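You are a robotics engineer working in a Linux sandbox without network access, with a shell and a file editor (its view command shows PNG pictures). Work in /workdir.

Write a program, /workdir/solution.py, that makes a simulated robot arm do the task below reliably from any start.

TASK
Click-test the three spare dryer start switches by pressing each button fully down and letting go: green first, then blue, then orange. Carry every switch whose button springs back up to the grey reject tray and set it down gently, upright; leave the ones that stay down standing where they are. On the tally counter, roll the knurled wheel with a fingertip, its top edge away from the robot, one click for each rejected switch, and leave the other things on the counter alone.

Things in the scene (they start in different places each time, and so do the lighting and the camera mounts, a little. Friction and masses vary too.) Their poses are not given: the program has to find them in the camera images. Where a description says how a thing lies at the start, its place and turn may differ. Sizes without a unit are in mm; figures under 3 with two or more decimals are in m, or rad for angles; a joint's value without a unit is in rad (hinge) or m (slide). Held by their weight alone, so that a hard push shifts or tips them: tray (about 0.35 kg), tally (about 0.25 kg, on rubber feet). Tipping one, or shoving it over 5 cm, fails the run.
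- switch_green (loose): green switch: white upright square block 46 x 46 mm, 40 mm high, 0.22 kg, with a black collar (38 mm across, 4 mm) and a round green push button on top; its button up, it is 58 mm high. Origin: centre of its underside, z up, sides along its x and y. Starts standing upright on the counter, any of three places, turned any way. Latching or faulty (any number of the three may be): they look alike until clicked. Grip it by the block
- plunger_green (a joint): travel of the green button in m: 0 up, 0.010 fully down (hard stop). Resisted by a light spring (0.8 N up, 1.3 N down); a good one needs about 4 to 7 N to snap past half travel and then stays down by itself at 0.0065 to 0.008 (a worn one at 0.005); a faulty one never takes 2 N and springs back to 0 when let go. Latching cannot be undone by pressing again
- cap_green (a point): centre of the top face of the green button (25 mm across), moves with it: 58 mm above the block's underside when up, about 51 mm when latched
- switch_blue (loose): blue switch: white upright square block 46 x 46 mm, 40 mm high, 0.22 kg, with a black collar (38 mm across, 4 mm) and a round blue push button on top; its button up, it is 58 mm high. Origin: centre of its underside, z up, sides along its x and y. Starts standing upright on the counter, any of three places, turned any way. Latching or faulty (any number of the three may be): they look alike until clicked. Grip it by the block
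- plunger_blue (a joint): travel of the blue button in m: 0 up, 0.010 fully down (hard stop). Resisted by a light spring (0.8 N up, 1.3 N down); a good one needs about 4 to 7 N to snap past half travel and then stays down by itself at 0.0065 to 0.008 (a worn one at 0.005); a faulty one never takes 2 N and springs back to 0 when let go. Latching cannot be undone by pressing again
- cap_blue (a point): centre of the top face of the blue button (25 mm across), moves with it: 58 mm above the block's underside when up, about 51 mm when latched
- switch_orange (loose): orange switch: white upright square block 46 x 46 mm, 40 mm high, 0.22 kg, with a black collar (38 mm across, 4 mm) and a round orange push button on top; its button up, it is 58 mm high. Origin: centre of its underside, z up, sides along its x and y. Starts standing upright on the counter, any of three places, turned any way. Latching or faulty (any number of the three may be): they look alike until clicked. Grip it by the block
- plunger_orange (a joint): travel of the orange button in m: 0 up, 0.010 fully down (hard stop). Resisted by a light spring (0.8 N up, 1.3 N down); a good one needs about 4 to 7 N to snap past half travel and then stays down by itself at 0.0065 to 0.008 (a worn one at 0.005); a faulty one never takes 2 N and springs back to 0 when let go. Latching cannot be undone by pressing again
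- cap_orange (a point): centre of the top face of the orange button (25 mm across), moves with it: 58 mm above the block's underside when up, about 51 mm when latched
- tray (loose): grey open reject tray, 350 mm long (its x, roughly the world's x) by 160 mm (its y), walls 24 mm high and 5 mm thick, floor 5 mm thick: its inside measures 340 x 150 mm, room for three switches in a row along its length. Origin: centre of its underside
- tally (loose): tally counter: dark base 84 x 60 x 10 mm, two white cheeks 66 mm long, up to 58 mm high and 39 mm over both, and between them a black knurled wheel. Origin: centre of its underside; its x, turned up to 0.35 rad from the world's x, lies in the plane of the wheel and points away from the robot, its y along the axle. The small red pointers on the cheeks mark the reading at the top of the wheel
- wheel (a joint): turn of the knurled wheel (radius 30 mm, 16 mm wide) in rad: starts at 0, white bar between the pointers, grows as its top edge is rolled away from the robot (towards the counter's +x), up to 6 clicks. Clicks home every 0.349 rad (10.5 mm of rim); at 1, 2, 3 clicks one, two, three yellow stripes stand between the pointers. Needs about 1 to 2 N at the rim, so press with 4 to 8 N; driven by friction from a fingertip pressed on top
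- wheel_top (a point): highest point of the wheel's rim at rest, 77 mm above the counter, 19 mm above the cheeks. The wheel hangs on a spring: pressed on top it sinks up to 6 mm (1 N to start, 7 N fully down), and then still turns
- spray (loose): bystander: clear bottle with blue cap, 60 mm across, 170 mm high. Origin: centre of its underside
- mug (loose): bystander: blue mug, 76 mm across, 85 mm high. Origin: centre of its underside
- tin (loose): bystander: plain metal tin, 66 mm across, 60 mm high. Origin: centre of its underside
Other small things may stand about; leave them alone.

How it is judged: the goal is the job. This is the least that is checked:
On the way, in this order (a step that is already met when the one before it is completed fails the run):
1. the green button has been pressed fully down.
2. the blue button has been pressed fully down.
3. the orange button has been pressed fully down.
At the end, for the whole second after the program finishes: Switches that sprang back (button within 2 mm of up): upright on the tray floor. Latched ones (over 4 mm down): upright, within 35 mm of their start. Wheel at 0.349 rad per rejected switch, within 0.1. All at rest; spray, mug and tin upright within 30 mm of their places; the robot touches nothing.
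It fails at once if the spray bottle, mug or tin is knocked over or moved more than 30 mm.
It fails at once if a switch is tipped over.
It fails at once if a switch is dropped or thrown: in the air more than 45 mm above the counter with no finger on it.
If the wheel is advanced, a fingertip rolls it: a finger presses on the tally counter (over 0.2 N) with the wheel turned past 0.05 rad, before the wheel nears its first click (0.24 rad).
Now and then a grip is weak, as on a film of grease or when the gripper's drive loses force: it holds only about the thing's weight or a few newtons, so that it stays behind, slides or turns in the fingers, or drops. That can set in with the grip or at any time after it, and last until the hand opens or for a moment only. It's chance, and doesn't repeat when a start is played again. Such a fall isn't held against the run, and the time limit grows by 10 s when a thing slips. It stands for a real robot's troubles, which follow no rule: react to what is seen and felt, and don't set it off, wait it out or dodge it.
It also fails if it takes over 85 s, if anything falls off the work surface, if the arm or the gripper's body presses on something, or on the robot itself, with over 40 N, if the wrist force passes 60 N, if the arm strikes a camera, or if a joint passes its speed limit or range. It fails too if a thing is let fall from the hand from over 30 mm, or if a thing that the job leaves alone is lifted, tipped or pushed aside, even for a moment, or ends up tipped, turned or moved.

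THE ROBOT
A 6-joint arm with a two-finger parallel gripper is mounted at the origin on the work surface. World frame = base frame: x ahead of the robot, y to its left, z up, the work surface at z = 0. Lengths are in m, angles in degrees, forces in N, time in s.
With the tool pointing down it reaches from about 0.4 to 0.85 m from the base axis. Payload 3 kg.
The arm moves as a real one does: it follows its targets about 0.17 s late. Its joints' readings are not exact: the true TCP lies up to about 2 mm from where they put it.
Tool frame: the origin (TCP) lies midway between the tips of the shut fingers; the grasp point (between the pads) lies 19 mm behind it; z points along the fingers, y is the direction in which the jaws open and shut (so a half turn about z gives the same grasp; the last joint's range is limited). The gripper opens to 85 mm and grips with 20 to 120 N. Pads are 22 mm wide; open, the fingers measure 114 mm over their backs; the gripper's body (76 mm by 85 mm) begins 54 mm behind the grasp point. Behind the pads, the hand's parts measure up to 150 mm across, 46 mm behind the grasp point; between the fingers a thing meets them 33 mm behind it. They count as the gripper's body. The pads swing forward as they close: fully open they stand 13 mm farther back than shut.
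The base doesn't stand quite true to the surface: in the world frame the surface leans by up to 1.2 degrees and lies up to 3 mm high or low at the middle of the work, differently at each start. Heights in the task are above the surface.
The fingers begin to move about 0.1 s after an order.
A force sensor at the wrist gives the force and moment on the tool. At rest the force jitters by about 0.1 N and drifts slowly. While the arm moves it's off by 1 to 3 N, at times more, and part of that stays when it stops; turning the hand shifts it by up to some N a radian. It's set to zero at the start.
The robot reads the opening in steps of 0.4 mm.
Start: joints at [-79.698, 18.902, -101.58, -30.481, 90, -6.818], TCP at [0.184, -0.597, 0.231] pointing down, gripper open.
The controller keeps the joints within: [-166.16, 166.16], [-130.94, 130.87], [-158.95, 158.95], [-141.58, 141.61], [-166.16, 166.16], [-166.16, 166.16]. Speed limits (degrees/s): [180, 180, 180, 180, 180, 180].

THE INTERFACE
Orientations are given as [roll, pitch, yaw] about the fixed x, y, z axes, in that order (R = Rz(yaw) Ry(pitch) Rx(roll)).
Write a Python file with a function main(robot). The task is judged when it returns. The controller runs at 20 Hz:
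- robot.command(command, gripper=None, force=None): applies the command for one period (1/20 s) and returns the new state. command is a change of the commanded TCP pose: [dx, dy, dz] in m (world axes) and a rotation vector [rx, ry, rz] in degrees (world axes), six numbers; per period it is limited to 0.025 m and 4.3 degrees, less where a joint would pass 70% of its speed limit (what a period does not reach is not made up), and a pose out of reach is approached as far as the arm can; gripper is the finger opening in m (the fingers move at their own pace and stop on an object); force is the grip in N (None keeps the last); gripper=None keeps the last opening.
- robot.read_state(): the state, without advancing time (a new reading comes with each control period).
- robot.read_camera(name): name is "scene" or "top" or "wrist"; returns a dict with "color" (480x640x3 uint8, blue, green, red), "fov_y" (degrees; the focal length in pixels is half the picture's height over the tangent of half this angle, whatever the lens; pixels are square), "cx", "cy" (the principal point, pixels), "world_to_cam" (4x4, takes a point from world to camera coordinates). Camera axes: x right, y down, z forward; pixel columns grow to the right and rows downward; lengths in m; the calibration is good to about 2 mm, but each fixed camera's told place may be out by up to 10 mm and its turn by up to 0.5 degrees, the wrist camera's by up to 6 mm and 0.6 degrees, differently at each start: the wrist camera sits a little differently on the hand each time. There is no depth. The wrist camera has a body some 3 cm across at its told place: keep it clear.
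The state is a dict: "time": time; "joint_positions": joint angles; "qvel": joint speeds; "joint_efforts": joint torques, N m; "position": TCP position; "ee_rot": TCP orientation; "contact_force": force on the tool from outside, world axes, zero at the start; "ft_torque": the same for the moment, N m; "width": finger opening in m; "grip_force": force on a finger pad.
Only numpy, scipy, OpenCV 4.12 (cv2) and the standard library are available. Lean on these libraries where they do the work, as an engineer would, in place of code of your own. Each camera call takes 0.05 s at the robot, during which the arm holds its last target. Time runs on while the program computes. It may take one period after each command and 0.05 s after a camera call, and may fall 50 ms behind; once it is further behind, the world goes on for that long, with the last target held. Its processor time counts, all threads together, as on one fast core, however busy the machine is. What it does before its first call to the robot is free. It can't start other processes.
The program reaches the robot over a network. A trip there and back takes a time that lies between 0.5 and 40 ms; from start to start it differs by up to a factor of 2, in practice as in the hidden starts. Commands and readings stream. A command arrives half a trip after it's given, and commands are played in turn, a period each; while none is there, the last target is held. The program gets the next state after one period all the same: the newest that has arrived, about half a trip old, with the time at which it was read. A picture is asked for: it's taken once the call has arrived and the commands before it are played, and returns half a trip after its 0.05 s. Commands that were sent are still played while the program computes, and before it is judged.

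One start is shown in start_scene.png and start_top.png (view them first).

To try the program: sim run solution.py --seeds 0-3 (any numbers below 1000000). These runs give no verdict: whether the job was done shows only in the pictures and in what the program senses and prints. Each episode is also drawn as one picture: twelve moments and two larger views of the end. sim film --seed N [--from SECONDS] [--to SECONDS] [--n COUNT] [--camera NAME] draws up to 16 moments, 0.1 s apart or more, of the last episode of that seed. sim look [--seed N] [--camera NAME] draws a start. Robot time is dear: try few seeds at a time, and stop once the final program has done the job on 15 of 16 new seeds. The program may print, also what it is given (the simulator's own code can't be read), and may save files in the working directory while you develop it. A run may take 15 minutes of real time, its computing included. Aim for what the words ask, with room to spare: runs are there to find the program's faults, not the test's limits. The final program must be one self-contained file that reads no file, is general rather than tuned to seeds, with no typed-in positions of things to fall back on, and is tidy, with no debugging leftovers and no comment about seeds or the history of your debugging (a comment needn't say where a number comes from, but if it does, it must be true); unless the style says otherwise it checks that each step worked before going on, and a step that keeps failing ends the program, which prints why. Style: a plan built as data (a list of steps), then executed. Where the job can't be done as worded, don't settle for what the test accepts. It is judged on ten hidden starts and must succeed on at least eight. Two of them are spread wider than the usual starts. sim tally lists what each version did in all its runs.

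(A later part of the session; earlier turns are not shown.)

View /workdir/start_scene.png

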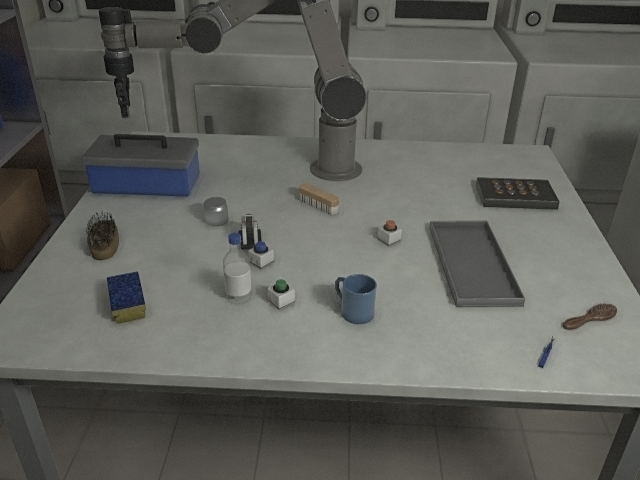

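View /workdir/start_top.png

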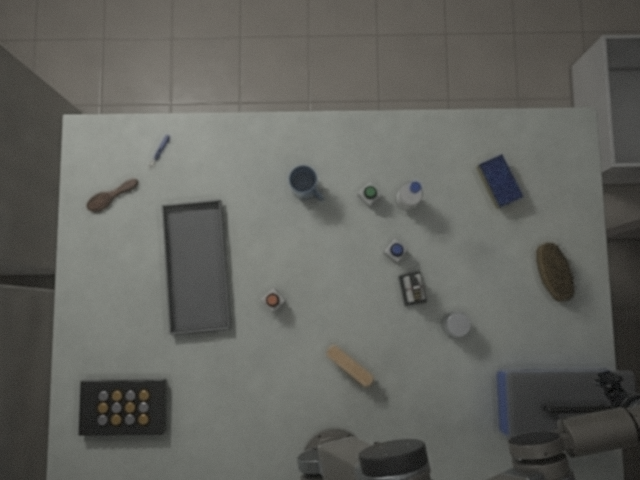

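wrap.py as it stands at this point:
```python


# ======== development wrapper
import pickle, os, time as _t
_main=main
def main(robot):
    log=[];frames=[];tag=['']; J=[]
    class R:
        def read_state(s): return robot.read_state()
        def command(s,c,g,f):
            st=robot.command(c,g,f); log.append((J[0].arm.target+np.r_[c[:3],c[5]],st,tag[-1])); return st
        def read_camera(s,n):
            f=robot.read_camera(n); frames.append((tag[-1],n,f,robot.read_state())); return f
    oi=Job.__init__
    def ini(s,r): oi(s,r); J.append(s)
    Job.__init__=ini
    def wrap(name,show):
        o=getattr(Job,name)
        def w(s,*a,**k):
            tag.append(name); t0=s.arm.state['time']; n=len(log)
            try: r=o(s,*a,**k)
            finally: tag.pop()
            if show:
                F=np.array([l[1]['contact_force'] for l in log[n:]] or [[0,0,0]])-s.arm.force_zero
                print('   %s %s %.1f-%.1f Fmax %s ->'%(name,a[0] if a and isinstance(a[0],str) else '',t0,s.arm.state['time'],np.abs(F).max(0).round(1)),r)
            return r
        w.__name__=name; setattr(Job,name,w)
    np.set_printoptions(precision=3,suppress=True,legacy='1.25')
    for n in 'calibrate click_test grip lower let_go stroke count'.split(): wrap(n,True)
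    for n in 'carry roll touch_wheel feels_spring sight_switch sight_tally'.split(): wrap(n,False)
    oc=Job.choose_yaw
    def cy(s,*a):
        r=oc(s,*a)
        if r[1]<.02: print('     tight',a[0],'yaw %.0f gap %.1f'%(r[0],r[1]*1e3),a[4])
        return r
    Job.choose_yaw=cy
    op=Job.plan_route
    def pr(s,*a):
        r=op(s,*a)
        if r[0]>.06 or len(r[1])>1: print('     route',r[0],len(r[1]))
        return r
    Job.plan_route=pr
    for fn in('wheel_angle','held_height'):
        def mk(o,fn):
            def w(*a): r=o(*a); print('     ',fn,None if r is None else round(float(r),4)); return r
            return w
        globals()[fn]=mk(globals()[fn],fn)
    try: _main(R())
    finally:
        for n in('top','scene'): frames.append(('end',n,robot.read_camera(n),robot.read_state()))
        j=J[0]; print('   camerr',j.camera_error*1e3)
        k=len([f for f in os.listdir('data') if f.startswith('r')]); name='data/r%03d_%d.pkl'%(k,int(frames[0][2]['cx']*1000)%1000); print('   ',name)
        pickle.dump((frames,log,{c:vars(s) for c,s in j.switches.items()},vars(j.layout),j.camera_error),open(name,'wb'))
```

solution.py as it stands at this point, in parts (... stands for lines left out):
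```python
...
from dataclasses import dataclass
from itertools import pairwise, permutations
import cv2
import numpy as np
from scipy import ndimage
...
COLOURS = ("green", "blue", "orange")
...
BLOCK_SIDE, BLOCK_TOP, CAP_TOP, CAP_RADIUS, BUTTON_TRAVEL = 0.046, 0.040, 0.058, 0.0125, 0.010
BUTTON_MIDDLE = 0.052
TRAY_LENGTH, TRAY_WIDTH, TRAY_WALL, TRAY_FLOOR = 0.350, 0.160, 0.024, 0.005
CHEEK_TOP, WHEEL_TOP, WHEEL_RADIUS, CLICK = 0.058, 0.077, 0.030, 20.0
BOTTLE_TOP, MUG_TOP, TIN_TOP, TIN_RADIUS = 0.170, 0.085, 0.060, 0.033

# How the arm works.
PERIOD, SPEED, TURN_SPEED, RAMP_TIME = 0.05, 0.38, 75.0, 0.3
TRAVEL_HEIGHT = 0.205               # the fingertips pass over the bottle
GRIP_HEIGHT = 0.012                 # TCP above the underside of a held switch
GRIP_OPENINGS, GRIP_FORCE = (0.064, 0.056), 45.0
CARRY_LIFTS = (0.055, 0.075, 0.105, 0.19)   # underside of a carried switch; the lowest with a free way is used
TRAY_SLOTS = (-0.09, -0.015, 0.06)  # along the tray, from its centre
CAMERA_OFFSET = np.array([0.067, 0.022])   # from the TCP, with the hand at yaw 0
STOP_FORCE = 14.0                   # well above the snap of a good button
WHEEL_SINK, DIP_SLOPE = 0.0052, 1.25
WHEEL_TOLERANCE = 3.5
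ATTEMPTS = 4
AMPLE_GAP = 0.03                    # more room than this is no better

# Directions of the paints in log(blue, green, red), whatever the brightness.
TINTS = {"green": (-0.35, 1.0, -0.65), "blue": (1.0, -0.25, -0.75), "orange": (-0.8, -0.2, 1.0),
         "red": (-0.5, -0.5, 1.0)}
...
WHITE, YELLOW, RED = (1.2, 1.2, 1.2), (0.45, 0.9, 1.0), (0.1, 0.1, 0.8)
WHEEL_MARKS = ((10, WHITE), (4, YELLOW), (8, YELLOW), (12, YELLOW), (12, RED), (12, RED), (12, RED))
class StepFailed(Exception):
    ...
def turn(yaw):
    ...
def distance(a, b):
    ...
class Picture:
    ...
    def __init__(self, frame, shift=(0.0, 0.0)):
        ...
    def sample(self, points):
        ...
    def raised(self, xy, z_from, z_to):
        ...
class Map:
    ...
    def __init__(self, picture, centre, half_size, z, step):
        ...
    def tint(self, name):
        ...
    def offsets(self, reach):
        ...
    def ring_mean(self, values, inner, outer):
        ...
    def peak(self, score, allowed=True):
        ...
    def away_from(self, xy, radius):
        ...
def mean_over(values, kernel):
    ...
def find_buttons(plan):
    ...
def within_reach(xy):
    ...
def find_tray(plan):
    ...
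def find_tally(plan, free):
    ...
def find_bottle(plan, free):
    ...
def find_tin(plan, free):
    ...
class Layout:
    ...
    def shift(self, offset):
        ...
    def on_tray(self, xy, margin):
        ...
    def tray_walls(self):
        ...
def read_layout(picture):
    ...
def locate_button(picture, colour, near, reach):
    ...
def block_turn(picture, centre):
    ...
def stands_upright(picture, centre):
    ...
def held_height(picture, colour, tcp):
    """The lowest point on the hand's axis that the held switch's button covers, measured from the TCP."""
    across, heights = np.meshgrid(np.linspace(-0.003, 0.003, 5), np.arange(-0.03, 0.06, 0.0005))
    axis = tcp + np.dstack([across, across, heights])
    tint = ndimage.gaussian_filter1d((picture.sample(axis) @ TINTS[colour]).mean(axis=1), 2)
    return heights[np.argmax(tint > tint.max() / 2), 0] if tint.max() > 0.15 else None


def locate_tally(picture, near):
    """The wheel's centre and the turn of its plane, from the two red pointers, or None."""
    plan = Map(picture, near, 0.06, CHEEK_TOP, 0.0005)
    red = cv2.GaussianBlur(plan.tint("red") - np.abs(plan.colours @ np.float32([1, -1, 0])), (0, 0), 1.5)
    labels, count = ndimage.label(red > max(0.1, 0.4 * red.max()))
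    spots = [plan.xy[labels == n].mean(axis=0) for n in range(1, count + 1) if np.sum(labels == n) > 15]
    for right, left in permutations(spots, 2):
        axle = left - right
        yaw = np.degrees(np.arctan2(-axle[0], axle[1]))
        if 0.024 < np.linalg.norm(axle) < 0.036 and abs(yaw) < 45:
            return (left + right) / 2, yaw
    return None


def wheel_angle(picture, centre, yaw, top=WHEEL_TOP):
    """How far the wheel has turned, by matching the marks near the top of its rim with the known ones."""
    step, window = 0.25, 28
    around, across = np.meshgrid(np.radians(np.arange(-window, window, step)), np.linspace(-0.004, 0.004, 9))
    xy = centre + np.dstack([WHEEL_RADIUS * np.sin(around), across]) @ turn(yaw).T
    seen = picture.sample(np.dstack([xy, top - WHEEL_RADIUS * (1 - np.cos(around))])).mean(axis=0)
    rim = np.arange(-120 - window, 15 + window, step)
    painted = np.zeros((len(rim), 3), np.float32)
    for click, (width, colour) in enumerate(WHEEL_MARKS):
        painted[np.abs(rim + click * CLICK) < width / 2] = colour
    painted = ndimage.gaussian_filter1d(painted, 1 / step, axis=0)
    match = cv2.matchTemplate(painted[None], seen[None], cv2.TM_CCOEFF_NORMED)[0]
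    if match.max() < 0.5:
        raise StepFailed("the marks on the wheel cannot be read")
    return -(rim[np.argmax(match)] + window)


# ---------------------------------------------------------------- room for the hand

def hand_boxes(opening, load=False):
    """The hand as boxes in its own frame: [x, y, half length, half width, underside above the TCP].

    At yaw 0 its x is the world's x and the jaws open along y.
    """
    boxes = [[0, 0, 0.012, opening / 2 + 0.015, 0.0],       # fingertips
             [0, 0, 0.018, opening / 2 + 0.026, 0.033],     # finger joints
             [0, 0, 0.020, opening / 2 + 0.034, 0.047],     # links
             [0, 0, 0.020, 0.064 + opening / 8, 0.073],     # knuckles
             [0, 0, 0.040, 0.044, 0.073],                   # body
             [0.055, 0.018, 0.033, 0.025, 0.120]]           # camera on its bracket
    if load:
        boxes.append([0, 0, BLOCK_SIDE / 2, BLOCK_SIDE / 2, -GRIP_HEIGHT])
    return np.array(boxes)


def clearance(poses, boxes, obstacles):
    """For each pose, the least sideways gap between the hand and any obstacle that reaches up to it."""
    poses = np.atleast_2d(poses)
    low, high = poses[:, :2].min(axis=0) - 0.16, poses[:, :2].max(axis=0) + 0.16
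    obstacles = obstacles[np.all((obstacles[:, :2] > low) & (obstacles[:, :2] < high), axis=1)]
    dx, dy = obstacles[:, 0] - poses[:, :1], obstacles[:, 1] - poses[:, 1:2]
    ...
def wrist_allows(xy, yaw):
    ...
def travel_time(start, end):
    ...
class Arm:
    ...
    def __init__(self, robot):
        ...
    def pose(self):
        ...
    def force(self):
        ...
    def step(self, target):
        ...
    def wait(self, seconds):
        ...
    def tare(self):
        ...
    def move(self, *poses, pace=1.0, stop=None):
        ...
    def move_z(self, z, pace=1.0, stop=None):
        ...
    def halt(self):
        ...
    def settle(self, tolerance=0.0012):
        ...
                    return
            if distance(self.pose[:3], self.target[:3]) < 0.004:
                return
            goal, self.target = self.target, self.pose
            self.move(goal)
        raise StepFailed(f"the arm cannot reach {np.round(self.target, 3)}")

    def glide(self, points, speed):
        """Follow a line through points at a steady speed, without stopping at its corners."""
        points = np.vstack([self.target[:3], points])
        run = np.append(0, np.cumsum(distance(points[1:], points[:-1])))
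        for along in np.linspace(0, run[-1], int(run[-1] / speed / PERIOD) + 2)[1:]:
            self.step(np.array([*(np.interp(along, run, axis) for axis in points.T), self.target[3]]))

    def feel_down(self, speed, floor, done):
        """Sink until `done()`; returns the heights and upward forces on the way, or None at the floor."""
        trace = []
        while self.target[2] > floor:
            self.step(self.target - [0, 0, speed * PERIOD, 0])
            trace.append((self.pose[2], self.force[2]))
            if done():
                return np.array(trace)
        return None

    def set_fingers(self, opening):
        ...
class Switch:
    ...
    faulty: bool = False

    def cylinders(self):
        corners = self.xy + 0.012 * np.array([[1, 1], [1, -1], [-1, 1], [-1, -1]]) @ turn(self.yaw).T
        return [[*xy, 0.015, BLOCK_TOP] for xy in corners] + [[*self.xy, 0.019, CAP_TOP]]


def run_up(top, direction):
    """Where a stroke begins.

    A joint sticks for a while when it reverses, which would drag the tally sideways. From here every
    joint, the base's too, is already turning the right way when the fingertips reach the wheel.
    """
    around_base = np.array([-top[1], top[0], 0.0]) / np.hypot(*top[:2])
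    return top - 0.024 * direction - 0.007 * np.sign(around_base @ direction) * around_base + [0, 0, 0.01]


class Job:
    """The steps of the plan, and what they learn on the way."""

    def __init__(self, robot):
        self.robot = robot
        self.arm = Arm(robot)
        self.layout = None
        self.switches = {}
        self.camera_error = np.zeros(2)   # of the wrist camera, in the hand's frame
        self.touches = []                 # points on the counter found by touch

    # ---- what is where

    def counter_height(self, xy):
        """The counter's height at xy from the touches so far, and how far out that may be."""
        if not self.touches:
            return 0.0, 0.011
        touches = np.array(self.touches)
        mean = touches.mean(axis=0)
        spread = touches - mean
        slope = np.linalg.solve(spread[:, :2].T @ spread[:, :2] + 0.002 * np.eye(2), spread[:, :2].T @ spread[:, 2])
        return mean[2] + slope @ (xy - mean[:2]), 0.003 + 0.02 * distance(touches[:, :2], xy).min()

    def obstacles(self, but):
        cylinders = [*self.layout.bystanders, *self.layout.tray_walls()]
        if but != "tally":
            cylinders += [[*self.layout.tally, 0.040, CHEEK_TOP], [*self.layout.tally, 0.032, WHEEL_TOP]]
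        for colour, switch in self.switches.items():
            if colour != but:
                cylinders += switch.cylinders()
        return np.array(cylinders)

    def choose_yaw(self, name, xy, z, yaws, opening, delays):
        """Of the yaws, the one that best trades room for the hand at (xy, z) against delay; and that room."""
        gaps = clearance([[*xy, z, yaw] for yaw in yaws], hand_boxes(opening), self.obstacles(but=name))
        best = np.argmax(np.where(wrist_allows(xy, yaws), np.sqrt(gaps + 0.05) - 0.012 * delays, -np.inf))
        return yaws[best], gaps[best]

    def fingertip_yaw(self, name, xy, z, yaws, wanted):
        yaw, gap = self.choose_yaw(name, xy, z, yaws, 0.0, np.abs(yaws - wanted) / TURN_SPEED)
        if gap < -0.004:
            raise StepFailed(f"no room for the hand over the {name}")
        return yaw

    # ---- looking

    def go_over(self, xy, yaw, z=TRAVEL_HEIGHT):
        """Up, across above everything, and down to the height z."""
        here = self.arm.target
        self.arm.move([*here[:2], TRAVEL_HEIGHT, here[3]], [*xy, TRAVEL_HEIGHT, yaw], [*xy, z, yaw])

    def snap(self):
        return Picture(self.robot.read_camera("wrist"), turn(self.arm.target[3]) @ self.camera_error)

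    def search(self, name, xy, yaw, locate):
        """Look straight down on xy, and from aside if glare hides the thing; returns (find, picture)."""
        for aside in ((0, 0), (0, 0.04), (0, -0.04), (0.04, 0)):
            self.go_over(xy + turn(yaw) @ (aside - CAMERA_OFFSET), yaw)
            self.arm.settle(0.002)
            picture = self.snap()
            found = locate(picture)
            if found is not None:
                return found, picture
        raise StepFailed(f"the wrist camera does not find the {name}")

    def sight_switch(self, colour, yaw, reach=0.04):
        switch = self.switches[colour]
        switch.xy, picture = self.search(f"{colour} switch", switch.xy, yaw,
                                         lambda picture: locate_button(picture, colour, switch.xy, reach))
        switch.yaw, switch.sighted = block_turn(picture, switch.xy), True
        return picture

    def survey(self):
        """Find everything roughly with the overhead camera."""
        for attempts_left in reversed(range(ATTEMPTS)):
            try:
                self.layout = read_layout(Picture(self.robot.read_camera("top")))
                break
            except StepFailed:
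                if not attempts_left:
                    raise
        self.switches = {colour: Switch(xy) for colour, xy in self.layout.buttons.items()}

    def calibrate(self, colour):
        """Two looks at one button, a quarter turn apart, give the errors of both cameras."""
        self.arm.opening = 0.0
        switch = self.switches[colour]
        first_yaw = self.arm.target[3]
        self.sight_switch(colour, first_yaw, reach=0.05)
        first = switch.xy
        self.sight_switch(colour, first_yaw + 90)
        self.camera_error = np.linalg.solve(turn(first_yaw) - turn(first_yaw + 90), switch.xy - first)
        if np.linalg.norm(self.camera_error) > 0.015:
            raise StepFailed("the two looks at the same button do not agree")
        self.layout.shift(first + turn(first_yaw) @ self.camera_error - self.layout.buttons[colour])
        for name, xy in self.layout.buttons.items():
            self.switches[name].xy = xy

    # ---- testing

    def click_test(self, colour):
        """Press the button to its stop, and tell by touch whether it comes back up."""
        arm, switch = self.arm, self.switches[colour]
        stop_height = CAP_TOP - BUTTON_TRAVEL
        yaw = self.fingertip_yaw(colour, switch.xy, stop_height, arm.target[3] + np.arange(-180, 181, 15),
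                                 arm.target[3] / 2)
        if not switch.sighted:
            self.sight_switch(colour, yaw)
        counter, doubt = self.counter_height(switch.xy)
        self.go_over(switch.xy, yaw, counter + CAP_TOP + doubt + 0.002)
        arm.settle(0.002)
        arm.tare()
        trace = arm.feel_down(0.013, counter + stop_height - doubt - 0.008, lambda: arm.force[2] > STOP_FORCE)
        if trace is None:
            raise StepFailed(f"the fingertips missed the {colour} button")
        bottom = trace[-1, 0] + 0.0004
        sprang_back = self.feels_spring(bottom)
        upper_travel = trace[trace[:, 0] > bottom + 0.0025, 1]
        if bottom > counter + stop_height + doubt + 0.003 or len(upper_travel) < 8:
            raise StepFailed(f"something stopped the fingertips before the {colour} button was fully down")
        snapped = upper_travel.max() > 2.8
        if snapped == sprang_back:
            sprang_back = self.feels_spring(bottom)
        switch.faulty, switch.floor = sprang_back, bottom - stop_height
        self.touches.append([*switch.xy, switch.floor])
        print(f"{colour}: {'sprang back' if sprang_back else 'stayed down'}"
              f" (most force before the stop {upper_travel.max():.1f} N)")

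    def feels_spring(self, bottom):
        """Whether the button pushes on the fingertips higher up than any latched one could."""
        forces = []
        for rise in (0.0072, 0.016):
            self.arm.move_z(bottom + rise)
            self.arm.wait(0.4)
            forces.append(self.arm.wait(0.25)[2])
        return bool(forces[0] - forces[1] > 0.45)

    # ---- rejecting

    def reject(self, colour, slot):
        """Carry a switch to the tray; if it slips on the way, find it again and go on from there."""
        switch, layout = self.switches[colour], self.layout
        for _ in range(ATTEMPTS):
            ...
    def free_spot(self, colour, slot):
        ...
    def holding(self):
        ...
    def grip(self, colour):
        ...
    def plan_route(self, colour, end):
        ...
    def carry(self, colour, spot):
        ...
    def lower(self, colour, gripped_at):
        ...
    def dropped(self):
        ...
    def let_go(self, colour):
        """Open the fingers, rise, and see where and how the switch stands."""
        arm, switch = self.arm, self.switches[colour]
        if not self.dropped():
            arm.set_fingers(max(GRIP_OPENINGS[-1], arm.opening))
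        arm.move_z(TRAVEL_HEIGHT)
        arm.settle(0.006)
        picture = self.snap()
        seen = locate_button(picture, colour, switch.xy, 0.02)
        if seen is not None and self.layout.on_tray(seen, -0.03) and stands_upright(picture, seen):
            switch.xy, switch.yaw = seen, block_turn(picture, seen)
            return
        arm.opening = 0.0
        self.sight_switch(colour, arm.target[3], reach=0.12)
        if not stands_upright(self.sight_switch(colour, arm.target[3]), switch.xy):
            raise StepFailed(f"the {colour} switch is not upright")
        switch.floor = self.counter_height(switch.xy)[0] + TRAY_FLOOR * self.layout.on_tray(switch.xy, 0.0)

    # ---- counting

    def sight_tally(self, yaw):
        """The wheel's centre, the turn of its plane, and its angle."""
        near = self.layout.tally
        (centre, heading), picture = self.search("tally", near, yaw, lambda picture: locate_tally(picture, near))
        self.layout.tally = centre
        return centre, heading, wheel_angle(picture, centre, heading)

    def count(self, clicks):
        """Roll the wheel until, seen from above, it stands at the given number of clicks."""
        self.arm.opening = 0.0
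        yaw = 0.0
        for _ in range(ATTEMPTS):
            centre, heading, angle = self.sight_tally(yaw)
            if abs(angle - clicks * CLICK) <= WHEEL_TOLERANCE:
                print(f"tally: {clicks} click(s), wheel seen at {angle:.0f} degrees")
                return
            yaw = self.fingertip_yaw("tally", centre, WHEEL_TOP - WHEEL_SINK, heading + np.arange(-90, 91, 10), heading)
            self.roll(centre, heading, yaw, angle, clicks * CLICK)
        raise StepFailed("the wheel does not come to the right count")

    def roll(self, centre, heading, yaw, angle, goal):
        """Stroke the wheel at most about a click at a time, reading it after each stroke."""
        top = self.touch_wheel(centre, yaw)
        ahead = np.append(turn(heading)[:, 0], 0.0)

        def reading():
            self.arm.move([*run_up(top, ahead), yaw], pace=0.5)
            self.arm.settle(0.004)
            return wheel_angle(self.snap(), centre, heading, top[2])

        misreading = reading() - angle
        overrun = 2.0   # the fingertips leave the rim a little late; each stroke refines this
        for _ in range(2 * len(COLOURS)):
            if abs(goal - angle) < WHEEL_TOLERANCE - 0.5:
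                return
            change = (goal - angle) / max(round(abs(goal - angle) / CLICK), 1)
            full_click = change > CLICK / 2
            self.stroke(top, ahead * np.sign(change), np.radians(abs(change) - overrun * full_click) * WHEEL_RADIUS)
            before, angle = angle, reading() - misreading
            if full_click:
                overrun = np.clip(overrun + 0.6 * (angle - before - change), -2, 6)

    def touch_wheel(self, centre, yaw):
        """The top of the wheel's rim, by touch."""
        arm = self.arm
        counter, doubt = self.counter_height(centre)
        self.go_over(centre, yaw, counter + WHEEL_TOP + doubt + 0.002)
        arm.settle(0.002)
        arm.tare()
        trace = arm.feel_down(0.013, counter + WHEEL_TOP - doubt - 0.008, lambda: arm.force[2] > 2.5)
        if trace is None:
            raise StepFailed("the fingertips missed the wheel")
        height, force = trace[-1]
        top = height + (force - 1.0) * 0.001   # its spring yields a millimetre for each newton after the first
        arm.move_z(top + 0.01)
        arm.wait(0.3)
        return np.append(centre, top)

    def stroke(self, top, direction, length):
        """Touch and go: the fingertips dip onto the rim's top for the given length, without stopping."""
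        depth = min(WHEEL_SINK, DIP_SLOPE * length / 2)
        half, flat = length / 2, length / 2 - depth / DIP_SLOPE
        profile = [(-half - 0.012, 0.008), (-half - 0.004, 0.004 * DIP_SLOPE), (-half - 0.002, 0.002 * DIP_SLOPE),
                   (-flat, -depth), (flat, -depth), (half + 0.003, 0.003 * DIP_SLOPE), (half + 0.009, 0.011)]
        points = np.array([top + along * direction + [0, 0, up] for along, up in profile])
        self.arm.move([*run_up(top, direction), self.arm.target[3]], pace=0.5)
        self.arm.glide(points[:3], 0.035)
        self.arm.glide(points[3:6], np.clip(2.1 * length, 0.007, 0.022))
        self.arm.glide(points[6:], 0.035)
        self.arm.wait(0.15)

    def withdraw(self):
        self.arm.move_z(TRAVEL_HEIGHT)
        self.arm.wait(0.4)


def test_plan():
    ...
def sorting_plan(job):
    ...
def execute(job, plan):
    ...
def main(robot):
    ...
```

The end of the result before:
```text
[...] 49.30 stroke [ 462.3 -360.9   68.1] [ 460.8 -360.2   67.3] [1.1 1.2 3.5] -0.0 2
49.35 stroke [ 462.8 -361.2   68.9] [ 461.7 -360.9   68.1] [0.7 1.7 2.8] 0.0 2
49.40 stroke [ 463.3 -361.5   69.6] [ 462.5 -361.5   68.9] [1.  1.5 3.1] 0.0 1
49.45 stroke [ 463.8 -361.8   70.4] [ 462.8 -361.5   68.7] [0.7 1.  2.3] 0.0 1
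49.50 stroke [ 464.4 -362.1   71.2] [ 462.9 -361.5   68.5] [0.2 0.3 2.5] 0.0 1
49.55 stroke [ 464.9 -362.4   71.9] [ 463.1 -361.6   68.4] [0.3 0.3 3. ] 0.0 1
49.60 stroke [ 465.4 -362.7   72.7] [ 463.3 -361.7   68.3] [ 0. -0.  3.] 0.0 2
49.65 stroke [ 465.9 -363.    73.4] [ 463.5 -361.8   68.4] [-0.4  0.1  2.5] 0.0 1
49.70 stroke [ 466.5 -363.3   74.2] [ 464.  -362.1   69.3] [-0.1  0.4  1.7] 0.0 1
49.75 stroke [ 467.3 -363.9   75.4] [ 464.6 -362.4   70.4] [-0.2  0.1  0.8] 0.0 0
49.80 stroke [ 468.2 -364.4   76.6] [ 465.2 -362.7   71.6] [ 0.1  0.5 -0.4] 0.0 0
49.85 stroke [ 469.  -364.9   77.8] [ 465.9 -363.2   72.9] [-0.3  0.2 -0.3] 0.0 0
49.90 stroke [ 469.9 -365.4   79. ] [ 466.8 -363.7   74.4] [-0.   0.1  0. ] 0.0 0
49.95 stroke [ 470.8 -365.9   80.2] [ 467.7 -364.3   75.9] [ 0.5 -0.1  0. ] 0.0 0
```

```bash
cd /workdir; python3 - <<'E'
exec(open('ed.py').read())
between("def locate_tally(","# ---------------------------------------------------------------- room",'''def locate_tally(picture, near):
    """The wheel's centre and the heading of its plane, from the two red pointers, or None."""
    plan = Map(picture, near, 0.06, CHEEK_TOP, 0.0005)
    red = cv2.GaussianBlur(plan.tint("red") - np.abs(plan.colours @ np.float32([1, -1, 0])), (0, 0), 1.5)
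    labels, count = ndimage.label(red > 0.12)
    spots = [np.average(plan.xy[labels == n], axis=0, weights=red[labels == n])
             for n in range(1, count + 1) if np.sum(labels == n) > 15]

    # The wheel has red marks too, but only the pointers lie on white cheeks with the dark base beside them.
    lines = np.dstack(np.meshgrid(np.linspace(-0.025, 0.025, 20), [-0.0235, -0.015, 0.015, 0.0235]))
    best, best_contrast = None, 0.25
    for right, left in permutations(spots, 2):
        centre, axle = (left + right) / 2, left - right
        heading = np.degrees(np.arctan2(-axle[0], axle[1]))
        if 0.025 < np.linalg.norm(axle) < 0.035 and abs(heading) < 45:
            points = np.dstack([centre + lines @ turn(heading).T, np.full(lines.shape[:2], CHEEK_TOP)])
            contrast = picture.sample(points).mean(axis=(1, 2)) @ [-0.5, 0.5, 0.5, -0.5]
            if contrast > best_contrast:
                best, best_contrast = (centre, heading), contrast
    return best


def wheel_angle(picture, centre, heading):
    """How far the wheel has turned, by matching the marks near the top of its rim with the known ones; or None."""
    step, window = 0.25, 36

    def features(colours):
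        """Yellowness, redness and narrow bright bands: glare on the black rim has none of them."""
        blue, green, red = ndimage.gaussian_filter1d(colours, 1 / step, axis=0).T
        return np.float32(np.dstack([green - blue, red - green, 0.5 * ndimage.white_tophat(red, round(18 / step))]))

    around, across = np.meshgrid(np.radians(np.arange(-window, window, step)), np.linspace(-0.004, 0.004, 9))
    xy = centre + np.dstack([WHEEL_RADIUS * np.sin(around), across]) @ turn(heading).T
    seen = picture.sample(np.dstack([xy, WHEEL_TOP - WHEEL_RADIUS * (1 - np.cos(around))])).mean(axis=0)
    rim = np.arange(-120 - window, 10 + window, step)
    painted = np.zeros((len(rim), 3))
    for click, (width, colour) in enumerate(WHEEL_MARKS):
        painted[np.abs(rim + click * CLICK) < width / 2] = colour
    match = cv2.matchTemplate(features(painted), features(seen), cv2.TM_CCOEFF_NORMED)[0]
    return -(rim[np.argmax(match)] + window) if match.max() > 0.6 else None


def read_tally(picture, near):
    """The wheel's centre, heading and angle, or None."""
    pose = locate_tally(picture, near)
    angle = None if pose is None else wheel_angle(picture, *pose)
    return None if angle is None else (*pose, angle)


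''')
between("def run_up(","class Job:","")
between("    def glide(","    def feel_down",'''    def push_along(self, direction, length, speed):
        """Move a measured length in contact, where the joints' friction holds the arm short of its target."""
        start, sent = self.pose[:3], []
        for _ in range(60):
            left = length - (self.pose[:3] - start) @ direction
            if left < 0.0003:
                break
            on_the_way = sum(sent[-round(LAG / PERIOD):])
            sent.append(np.clip(0.5 * (left - on_the_way), 0.0, speed * PERIOD))
            self.step(self.target + np.append(sent[-1] * direction, 0.0))

''')
rep("WHEEL_SINK, DIP_SLOPE = 0.0052, 1.25\nWHEEL_TOLERANCE = 3.5","WHEEL_FORCE = 5.0                   # the arm's lag adds about another newton\nWHEEL_TOLERANCE = 3.5")
rep("TRAVEL_HEIGHT = 0.205","LAG = 0.2                           # from a command to seeing it done\nTRAVEL_HEIGHT = 0.205")
between("    def sight_tally(","    def withdraw",'''    def sight_tally(self, yaw):
        near = self.layout.tally
        (self.layout.tally, heading, angle), _ = self.search("tally", near, yaw, lambda view: read_tally(view, near))
        return heading, angle

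    def count(self, clicks):
        """Roll the wheel about a click at a time, reading it from above after each stroke."""
        self.arm.opening = 0.0
        goal = clicks * CLICK
        heading, angle = self.sight_tally(0.0)
        shortfall = 0.0   # by how much full strokes have been falling short
        strokes = 0
        while abs(goal - angle) > WHEEL_TOLERANCE:
            if strokes == clicks + ATTEMPTS:
                raise StepFailed(f"the wheel stays at {angle:.0f} degrees instead of {goal:.0f}")
            yaw = self.fingertip_yaw("tally", self.layout.tally, WHEEL_TOP - 0.006,
                                     heading + np.arange(-90, 91, 10), heading)
            change = (goal - angle) / max(round(abs(goal - angle) / CLICK), 1)
            full = change > CLICK / 2
            self.stroke(heading, yaw, min(change + shortfall * full, 1.4 * CLICK))
            strokes, before = strokes + 1, angle
            heading, angle = self.sight_tally(yaw)
            if full:
                shortfall = np.clip(shortfall + 0.6 * (before + change - angle), -3, 3)
        print(f"tally: {clicks} click(s), wheel seen at {angle:.1f} degrees")

    def stroke(self, heading, yaw, change):
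        """Press the fingertips on top of the wheel, draw them along by `change` degrees of it, and lift off."""
        arm = self.arm
        length = np.radians(abs(change)) * WHEEL_RADIUS
        direction = np.sign(change) * turn(heading)[:, 0]
        start = self.layout.tally - direction * length / 2
        counter, doubt = self.counter_height(start)
        above = counter + WHEEL_TOP + doubt

        # The base joint sticks for some millimetres when it reverses, which would drag the tally sideways.
        # So the hand comes in with that joint already turning the way the stroke needs.
        around_base = turn(90) @ start / np.linalg.norm(start)
        run_up = start - 0.012 * np.sign(around_base @ direction) * around_base
        self.go_over(run_up, yaw, above + 0.02)
        arm.move([*start, above, yaw], pace=0.4)
        arm.settle(0.002)
        arm.tare()
        trace = arm.feel_down(0.016, counter + WHEEL_TOP - doubt - 0.012, lambda: arm.force[2] > WHEEL_FORCE)
        if trace is None:
            raise StepFailed("the fingertips missed the wheel")
        height, force = trace[-1]
        top = height + (force - 1.0) * 0.001   # its spring yields a millimetre for each newton after the first
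        self.touches.append([*start, top - WHEEL_TOP])
        arm.step(np.array([*start, height - 0.001, yaw]))
        arm.push_along(np.append(direction, 0.0), length, 0.02)
        arm.step(np.array([*arm.target[:2], top + 0.015, yaw]))
        arm.wait(0.1)

''')
between("        sprang_back = self.feels_spring(bottom)\n        upper","        switch.faulty, switch.floor",'''        held_force = self.force_at(bottom + SPRING_TEST_RISE)
        upper_travel = trace[trace[:, 0] > bottom + 0.0025, 1]
        if bottom > counter + stop_height + doubt + 0.003 or len(upper_travel) < 8:
            raise StepFailed(f"something stopped the fingertips before the {colour} button was fully down")

        # A faulty button follows the fingertips up and never snapped. If the two signs disagree,
        # the spring is felt for again, against a fresh reading in the air.
        sprang_back, snapped = bool(held_force > SPRING_FORCE), upper_travel.max() > 2.8
        if snapped == sprang_back:
            in_the_air = self.force_at(bottom + BUTTON_TRAVEL + 0.006)
            sprang_back = bool(self.force_at(bottom + SPRING_TEST_RISE) - in_the_air > SPRING_FORCE)
''')
between("    def feels_spring","    # ---- rejecting",'''    def force_at(self, z):
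        """The upward force on the fingertips once they are at rest at the height z."""
        self.arm.move_z(z)
        self.arm.wait(0.4)
        return self.arm.wait(0.25)[2]

''')
rep("WHEEL_FORCE = 5.0","SPRING_TEST_RISE = 0.0072           # above the stop: higher than any latched button stands\nSPRING_FORCE = 0.45                 # half of what a faulty button pushes with there\nWHEEL_FORCE = 5.0")
rep("        arm.settle(0.006)\n","        arm.wait(0.15)\n")
save()
w=open('wrap.py').read().replace("'carry roll touch_wheel feels_spring sight_switch","'carry sight_switch").replace("let_go stroke count","let_go stroke count").replace("""    oc=Job""","""    of=Job.force_at
    def fa(s,z): r=of(s,z); print('      force_at %.2f'%r); return r
    Job.force_at=fa
    oc=Job""").replace("a[0] if a and isinstance(a[0],str) else ''","a[0] if a and isinstance(a[0],str) else np.array(a)").replace("k=len([f for f in os.listdir('data') if f.startswith('r')])","k=len([f for f in os.listdir('data') if f.startswith('r')])")
open('wrap.py','w').write(w)
E
cat > t5.py <<'E'
import pickle,glob,sys
import solution as S
from solution import *
om=cv2.matchTemplate
def mt(*a):
    r=om(*a); m=r[0]; i=m.argmax(); o=np.where(abs(np.arange(len(m))-i)>32,m,-1).max(); print('  match %.2f next %.2f'%(m.max(),o),end=' '); return r
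cv2.matchTemplate=mt
for fn in sorted(glob.glob('data/r*')):
    F,L,_,lay,ce=pickle.load(open(fn,'rb'))
    for f in F:
        if f[0]=='sight_tally':
            p=Picture(f[2],turn(f[3]['ee_rot'][2])@ce); r=read_tally(p,p.eye[:2]); print(fn,r)
E
python3 t5.py; cat solution.py wrap.py > dev.py; sim run dev.py --seeds 1,6
```

```text
  match 0.86 next 0.53 data/r000_46.pkl (array([ 0.58678071, -0.34761702]), np.float64(-2.673235496907121), np.float64(0.5))
  match 0.86 next 0.54 data/r000_46.pkl (array([ 0.58680073, -0.34770238]), np.float64(-2.5513692516873614), np.float64(43.75))
  match 0.85 next 0.52 data/r000_46.pkl (array([ 0.58680117, -0.34771497]), np.float64(-2.7259117548491854), np.float64(43.0))
  match 0.85 next 0.53 data/r001_46.pkl (array([ 0.45997755, -0.35952152]), np.float64(-30.56243968694556), np.float64(0.5))
  match 0.85 next 0.56 data/r001_46.pkl (array([ 0.46071414, -0.35970154]), np.float64(-30.640808789755415), np.float64(61.5))
  match 0.83 next 0.54 data/r002_46.pkl (array([ 0.66953044, -0.18018583]), np.float64(9.39074969677116), np.float64(0.5))
  match 0.83 next 0.53 data/r002_46.pkl (array([ 0.66994731, -0.18002403]), np.float64(9.227398515510389), np.float64(60.5))
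  match 0.85 next 0.52 data/r003_46.pkl (array([ 0.45986197, -0.35940255]), np.float64(-30.849877828092975), np.float64(0.5))
  match 0.83 next 0.51 data/r003_46.pkl (array([ 0.45975595, -0.359421  ]), np.float64(-30.51443085231976), np.float64(41.25))
  match 0.87 next 0.58 data/r004_46.pkl (array([ 0.45549582, -0.34139876]), np.float64(-18.307024137743262), np.float64(-0.0))
  match 0.83 next 0.54 data/r004_46.pkl (array([ 0.45532588, -0.34156449]), np.float64(-18.476134194229296), np.float64(40.75))
  match 0.90 next 0.54 data/r005_46.pkl (array([ 0.56459046, -0.37388825]), np.float64(21.972106482655022), np.float64(1.5))
  match 0.90 next 0.55 data/r005_46.pkl (array([ 0.57191878, -0.37066819]), np.float64(21.567452533611466), np.float64(25.5))
seed 1: ran (66.58 s, 0.18 s of it while the program computed)
  peaks (forces smoothed over 0.04 s; joint_speed as a share of its limit): {'wrist_N': 21.93, 'joint_speed': 0.44}
  printed:
       calibrate green 0.0-5.2 Fmax [2.7 2.4 2.8] -> None
          force_at 0.92
    green: sprang back (most force before the stop 1.4 N)
       click_test green 5.2-10.0 Fmax [ 4.2  1.5 19.6] -> None
          force_at 0.55
    blue: sprang back (most force before the stop 1.2 N)
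       click_test blue 10.0-16.1 Fmax [ 3.9  2.4 21.9] -> None
          force_at 0.58
    orange: sprang back (most force before the stop 1.2 N)
       click_test orange 16.1-21.5 Fmax [ 4.2  2.2 20.6] -> None
         tight green yaw -16 gap 7.0 0.064
       grip green 21.5-25.3 Fmax [ 2.5  1.8 14.1] -> True
          held_height 0.006
          held_height 0.007
       lower green 26.9-28.8 Fmax [1.7 0.7 8.6] -> None
       let_go green 28.8-30.1 Fmax [2.1 0.7 5.9] -> None
       grip orange 30.1-33.6 Fmax [ 2.4  2.2 13.1] -> True
          held_height 0.0025
          held_height 0.0025
       lower orange 35.6-37.3 Fmax [1.2 0.8 4.8] -> None
       let_go orange 37.3-38.5 Fmax [2.1 1.8 4.6] -> None
       grip blue 38.5-42.5 Fmax [ 2.8  3.3 16.4] -> True
          held_height 0.0035
          held_height 0.0035
       lower blue 45.1-46.9 Fmax [ 2.1  0.8 11.6] -> None
       let_go blue 46.9-48.2 Fmax [1.2 2.7 7.5] -> None
          wheel_angle 1.5
       stroke [21.967 21.967 19.5  ] 50.5-54.3 Fmax [ 2.6  5.1 11.7] -> None
          wheel_angle 19.0
       stroke [21.586 21.586 21.7  ] 55.5-58.9 Fmax [ 2.4  5.1 11. ] -> None
          wheel_angle 38.75
       stroke [21.885 21.885 22.9  ] 60.0-63.5 Fmax [ 2.   5.3 11.3] -> None
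          wheel_angle 59.25
    tally: 3 click(s), wheel seen at 59.2 degrees
       count [3] 48.2-64.6 Fmax [ 2.7  5.3 11.7] -> None
    done
       camerr [ 2.559 -5.851]
        data/r007_46.pkl
seed 6: ran (52.8 s, 0.23 s of it while the program computed)
  peaks (forces smoothed over 0.04 s; joint_speed as a share of its limit): {'wrist_N': 26.07, 'joint_speed': 0.46}
  printed:
       calibrate green 0.0-4.5 Fmax [3.1 2.3 2.7] -> None
          force_at 0.04
    green: stayed down (most force before the stop 9.7 N)
       click_test green 4.5-8.7 Fmax [ 4.6  2.6 23. ] -> None
          force_at 0.66
    blue: sprang back (most force before the stop 1.2 N)
       click_test blue 8.7-14.0 Fmax [ 5.9  2.3 25.8] -> None
          force_at 0.81
    orange: sprang back (most force before the stop 1.3 N)
       click_test orange 14.0-19.1 Fmax [ 5.1  2.2 19.7] -> None
       grip orange 19.1-23.4 Fmax [ 1.6  1.6 14. ] -> True
          held_height 0.017
          held_height 0.0145
       lower orange 25.9-27.7 Fmax [ 2.   2.8 13.7] -> None
       let_go orange 27.7-29.0 Fmax [ 2.7  1.6 11. ] -> None
       grip blue 29.0-32.5 Fmax [ 1.3  2.1 15.7] -> True
          held_height 0.009
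         route 0.055 2
          held_height 0.01
       lower blue 35.0-36.8 Fmax [2.7 0.6 9.5] -> None
       let_go blue 36.8-38.1 Fmax [1.3 1.6 6.4] -> None
          wheel_angle 0.5
       stroke [ 9.519 79.519 19.75 ] 40.1-44.5 Fmax [ 1.6  5.  12.7] -> None
          wheel_angle 18.0
       stroke [ 9.258 69.258 23.35 ] 45.7-49.2 Fmax [ 1.7  5.3 14.9] -> None
          wheel_angle 37.25
    tally: 2 click(s), wheel seen at 37.2 degrees
       count [2] 38.1-50.8 Fmax [ 2.7  5.3 14.9] -> None
    done
       camerr [0.178 0.083]
        data/r006_46.pkl
seed 1 drawn, picture: /workdir/pics/film_11_1.png
seed 6 drawn, picture: /workdir/pics/film_11_6.png
2 run
```

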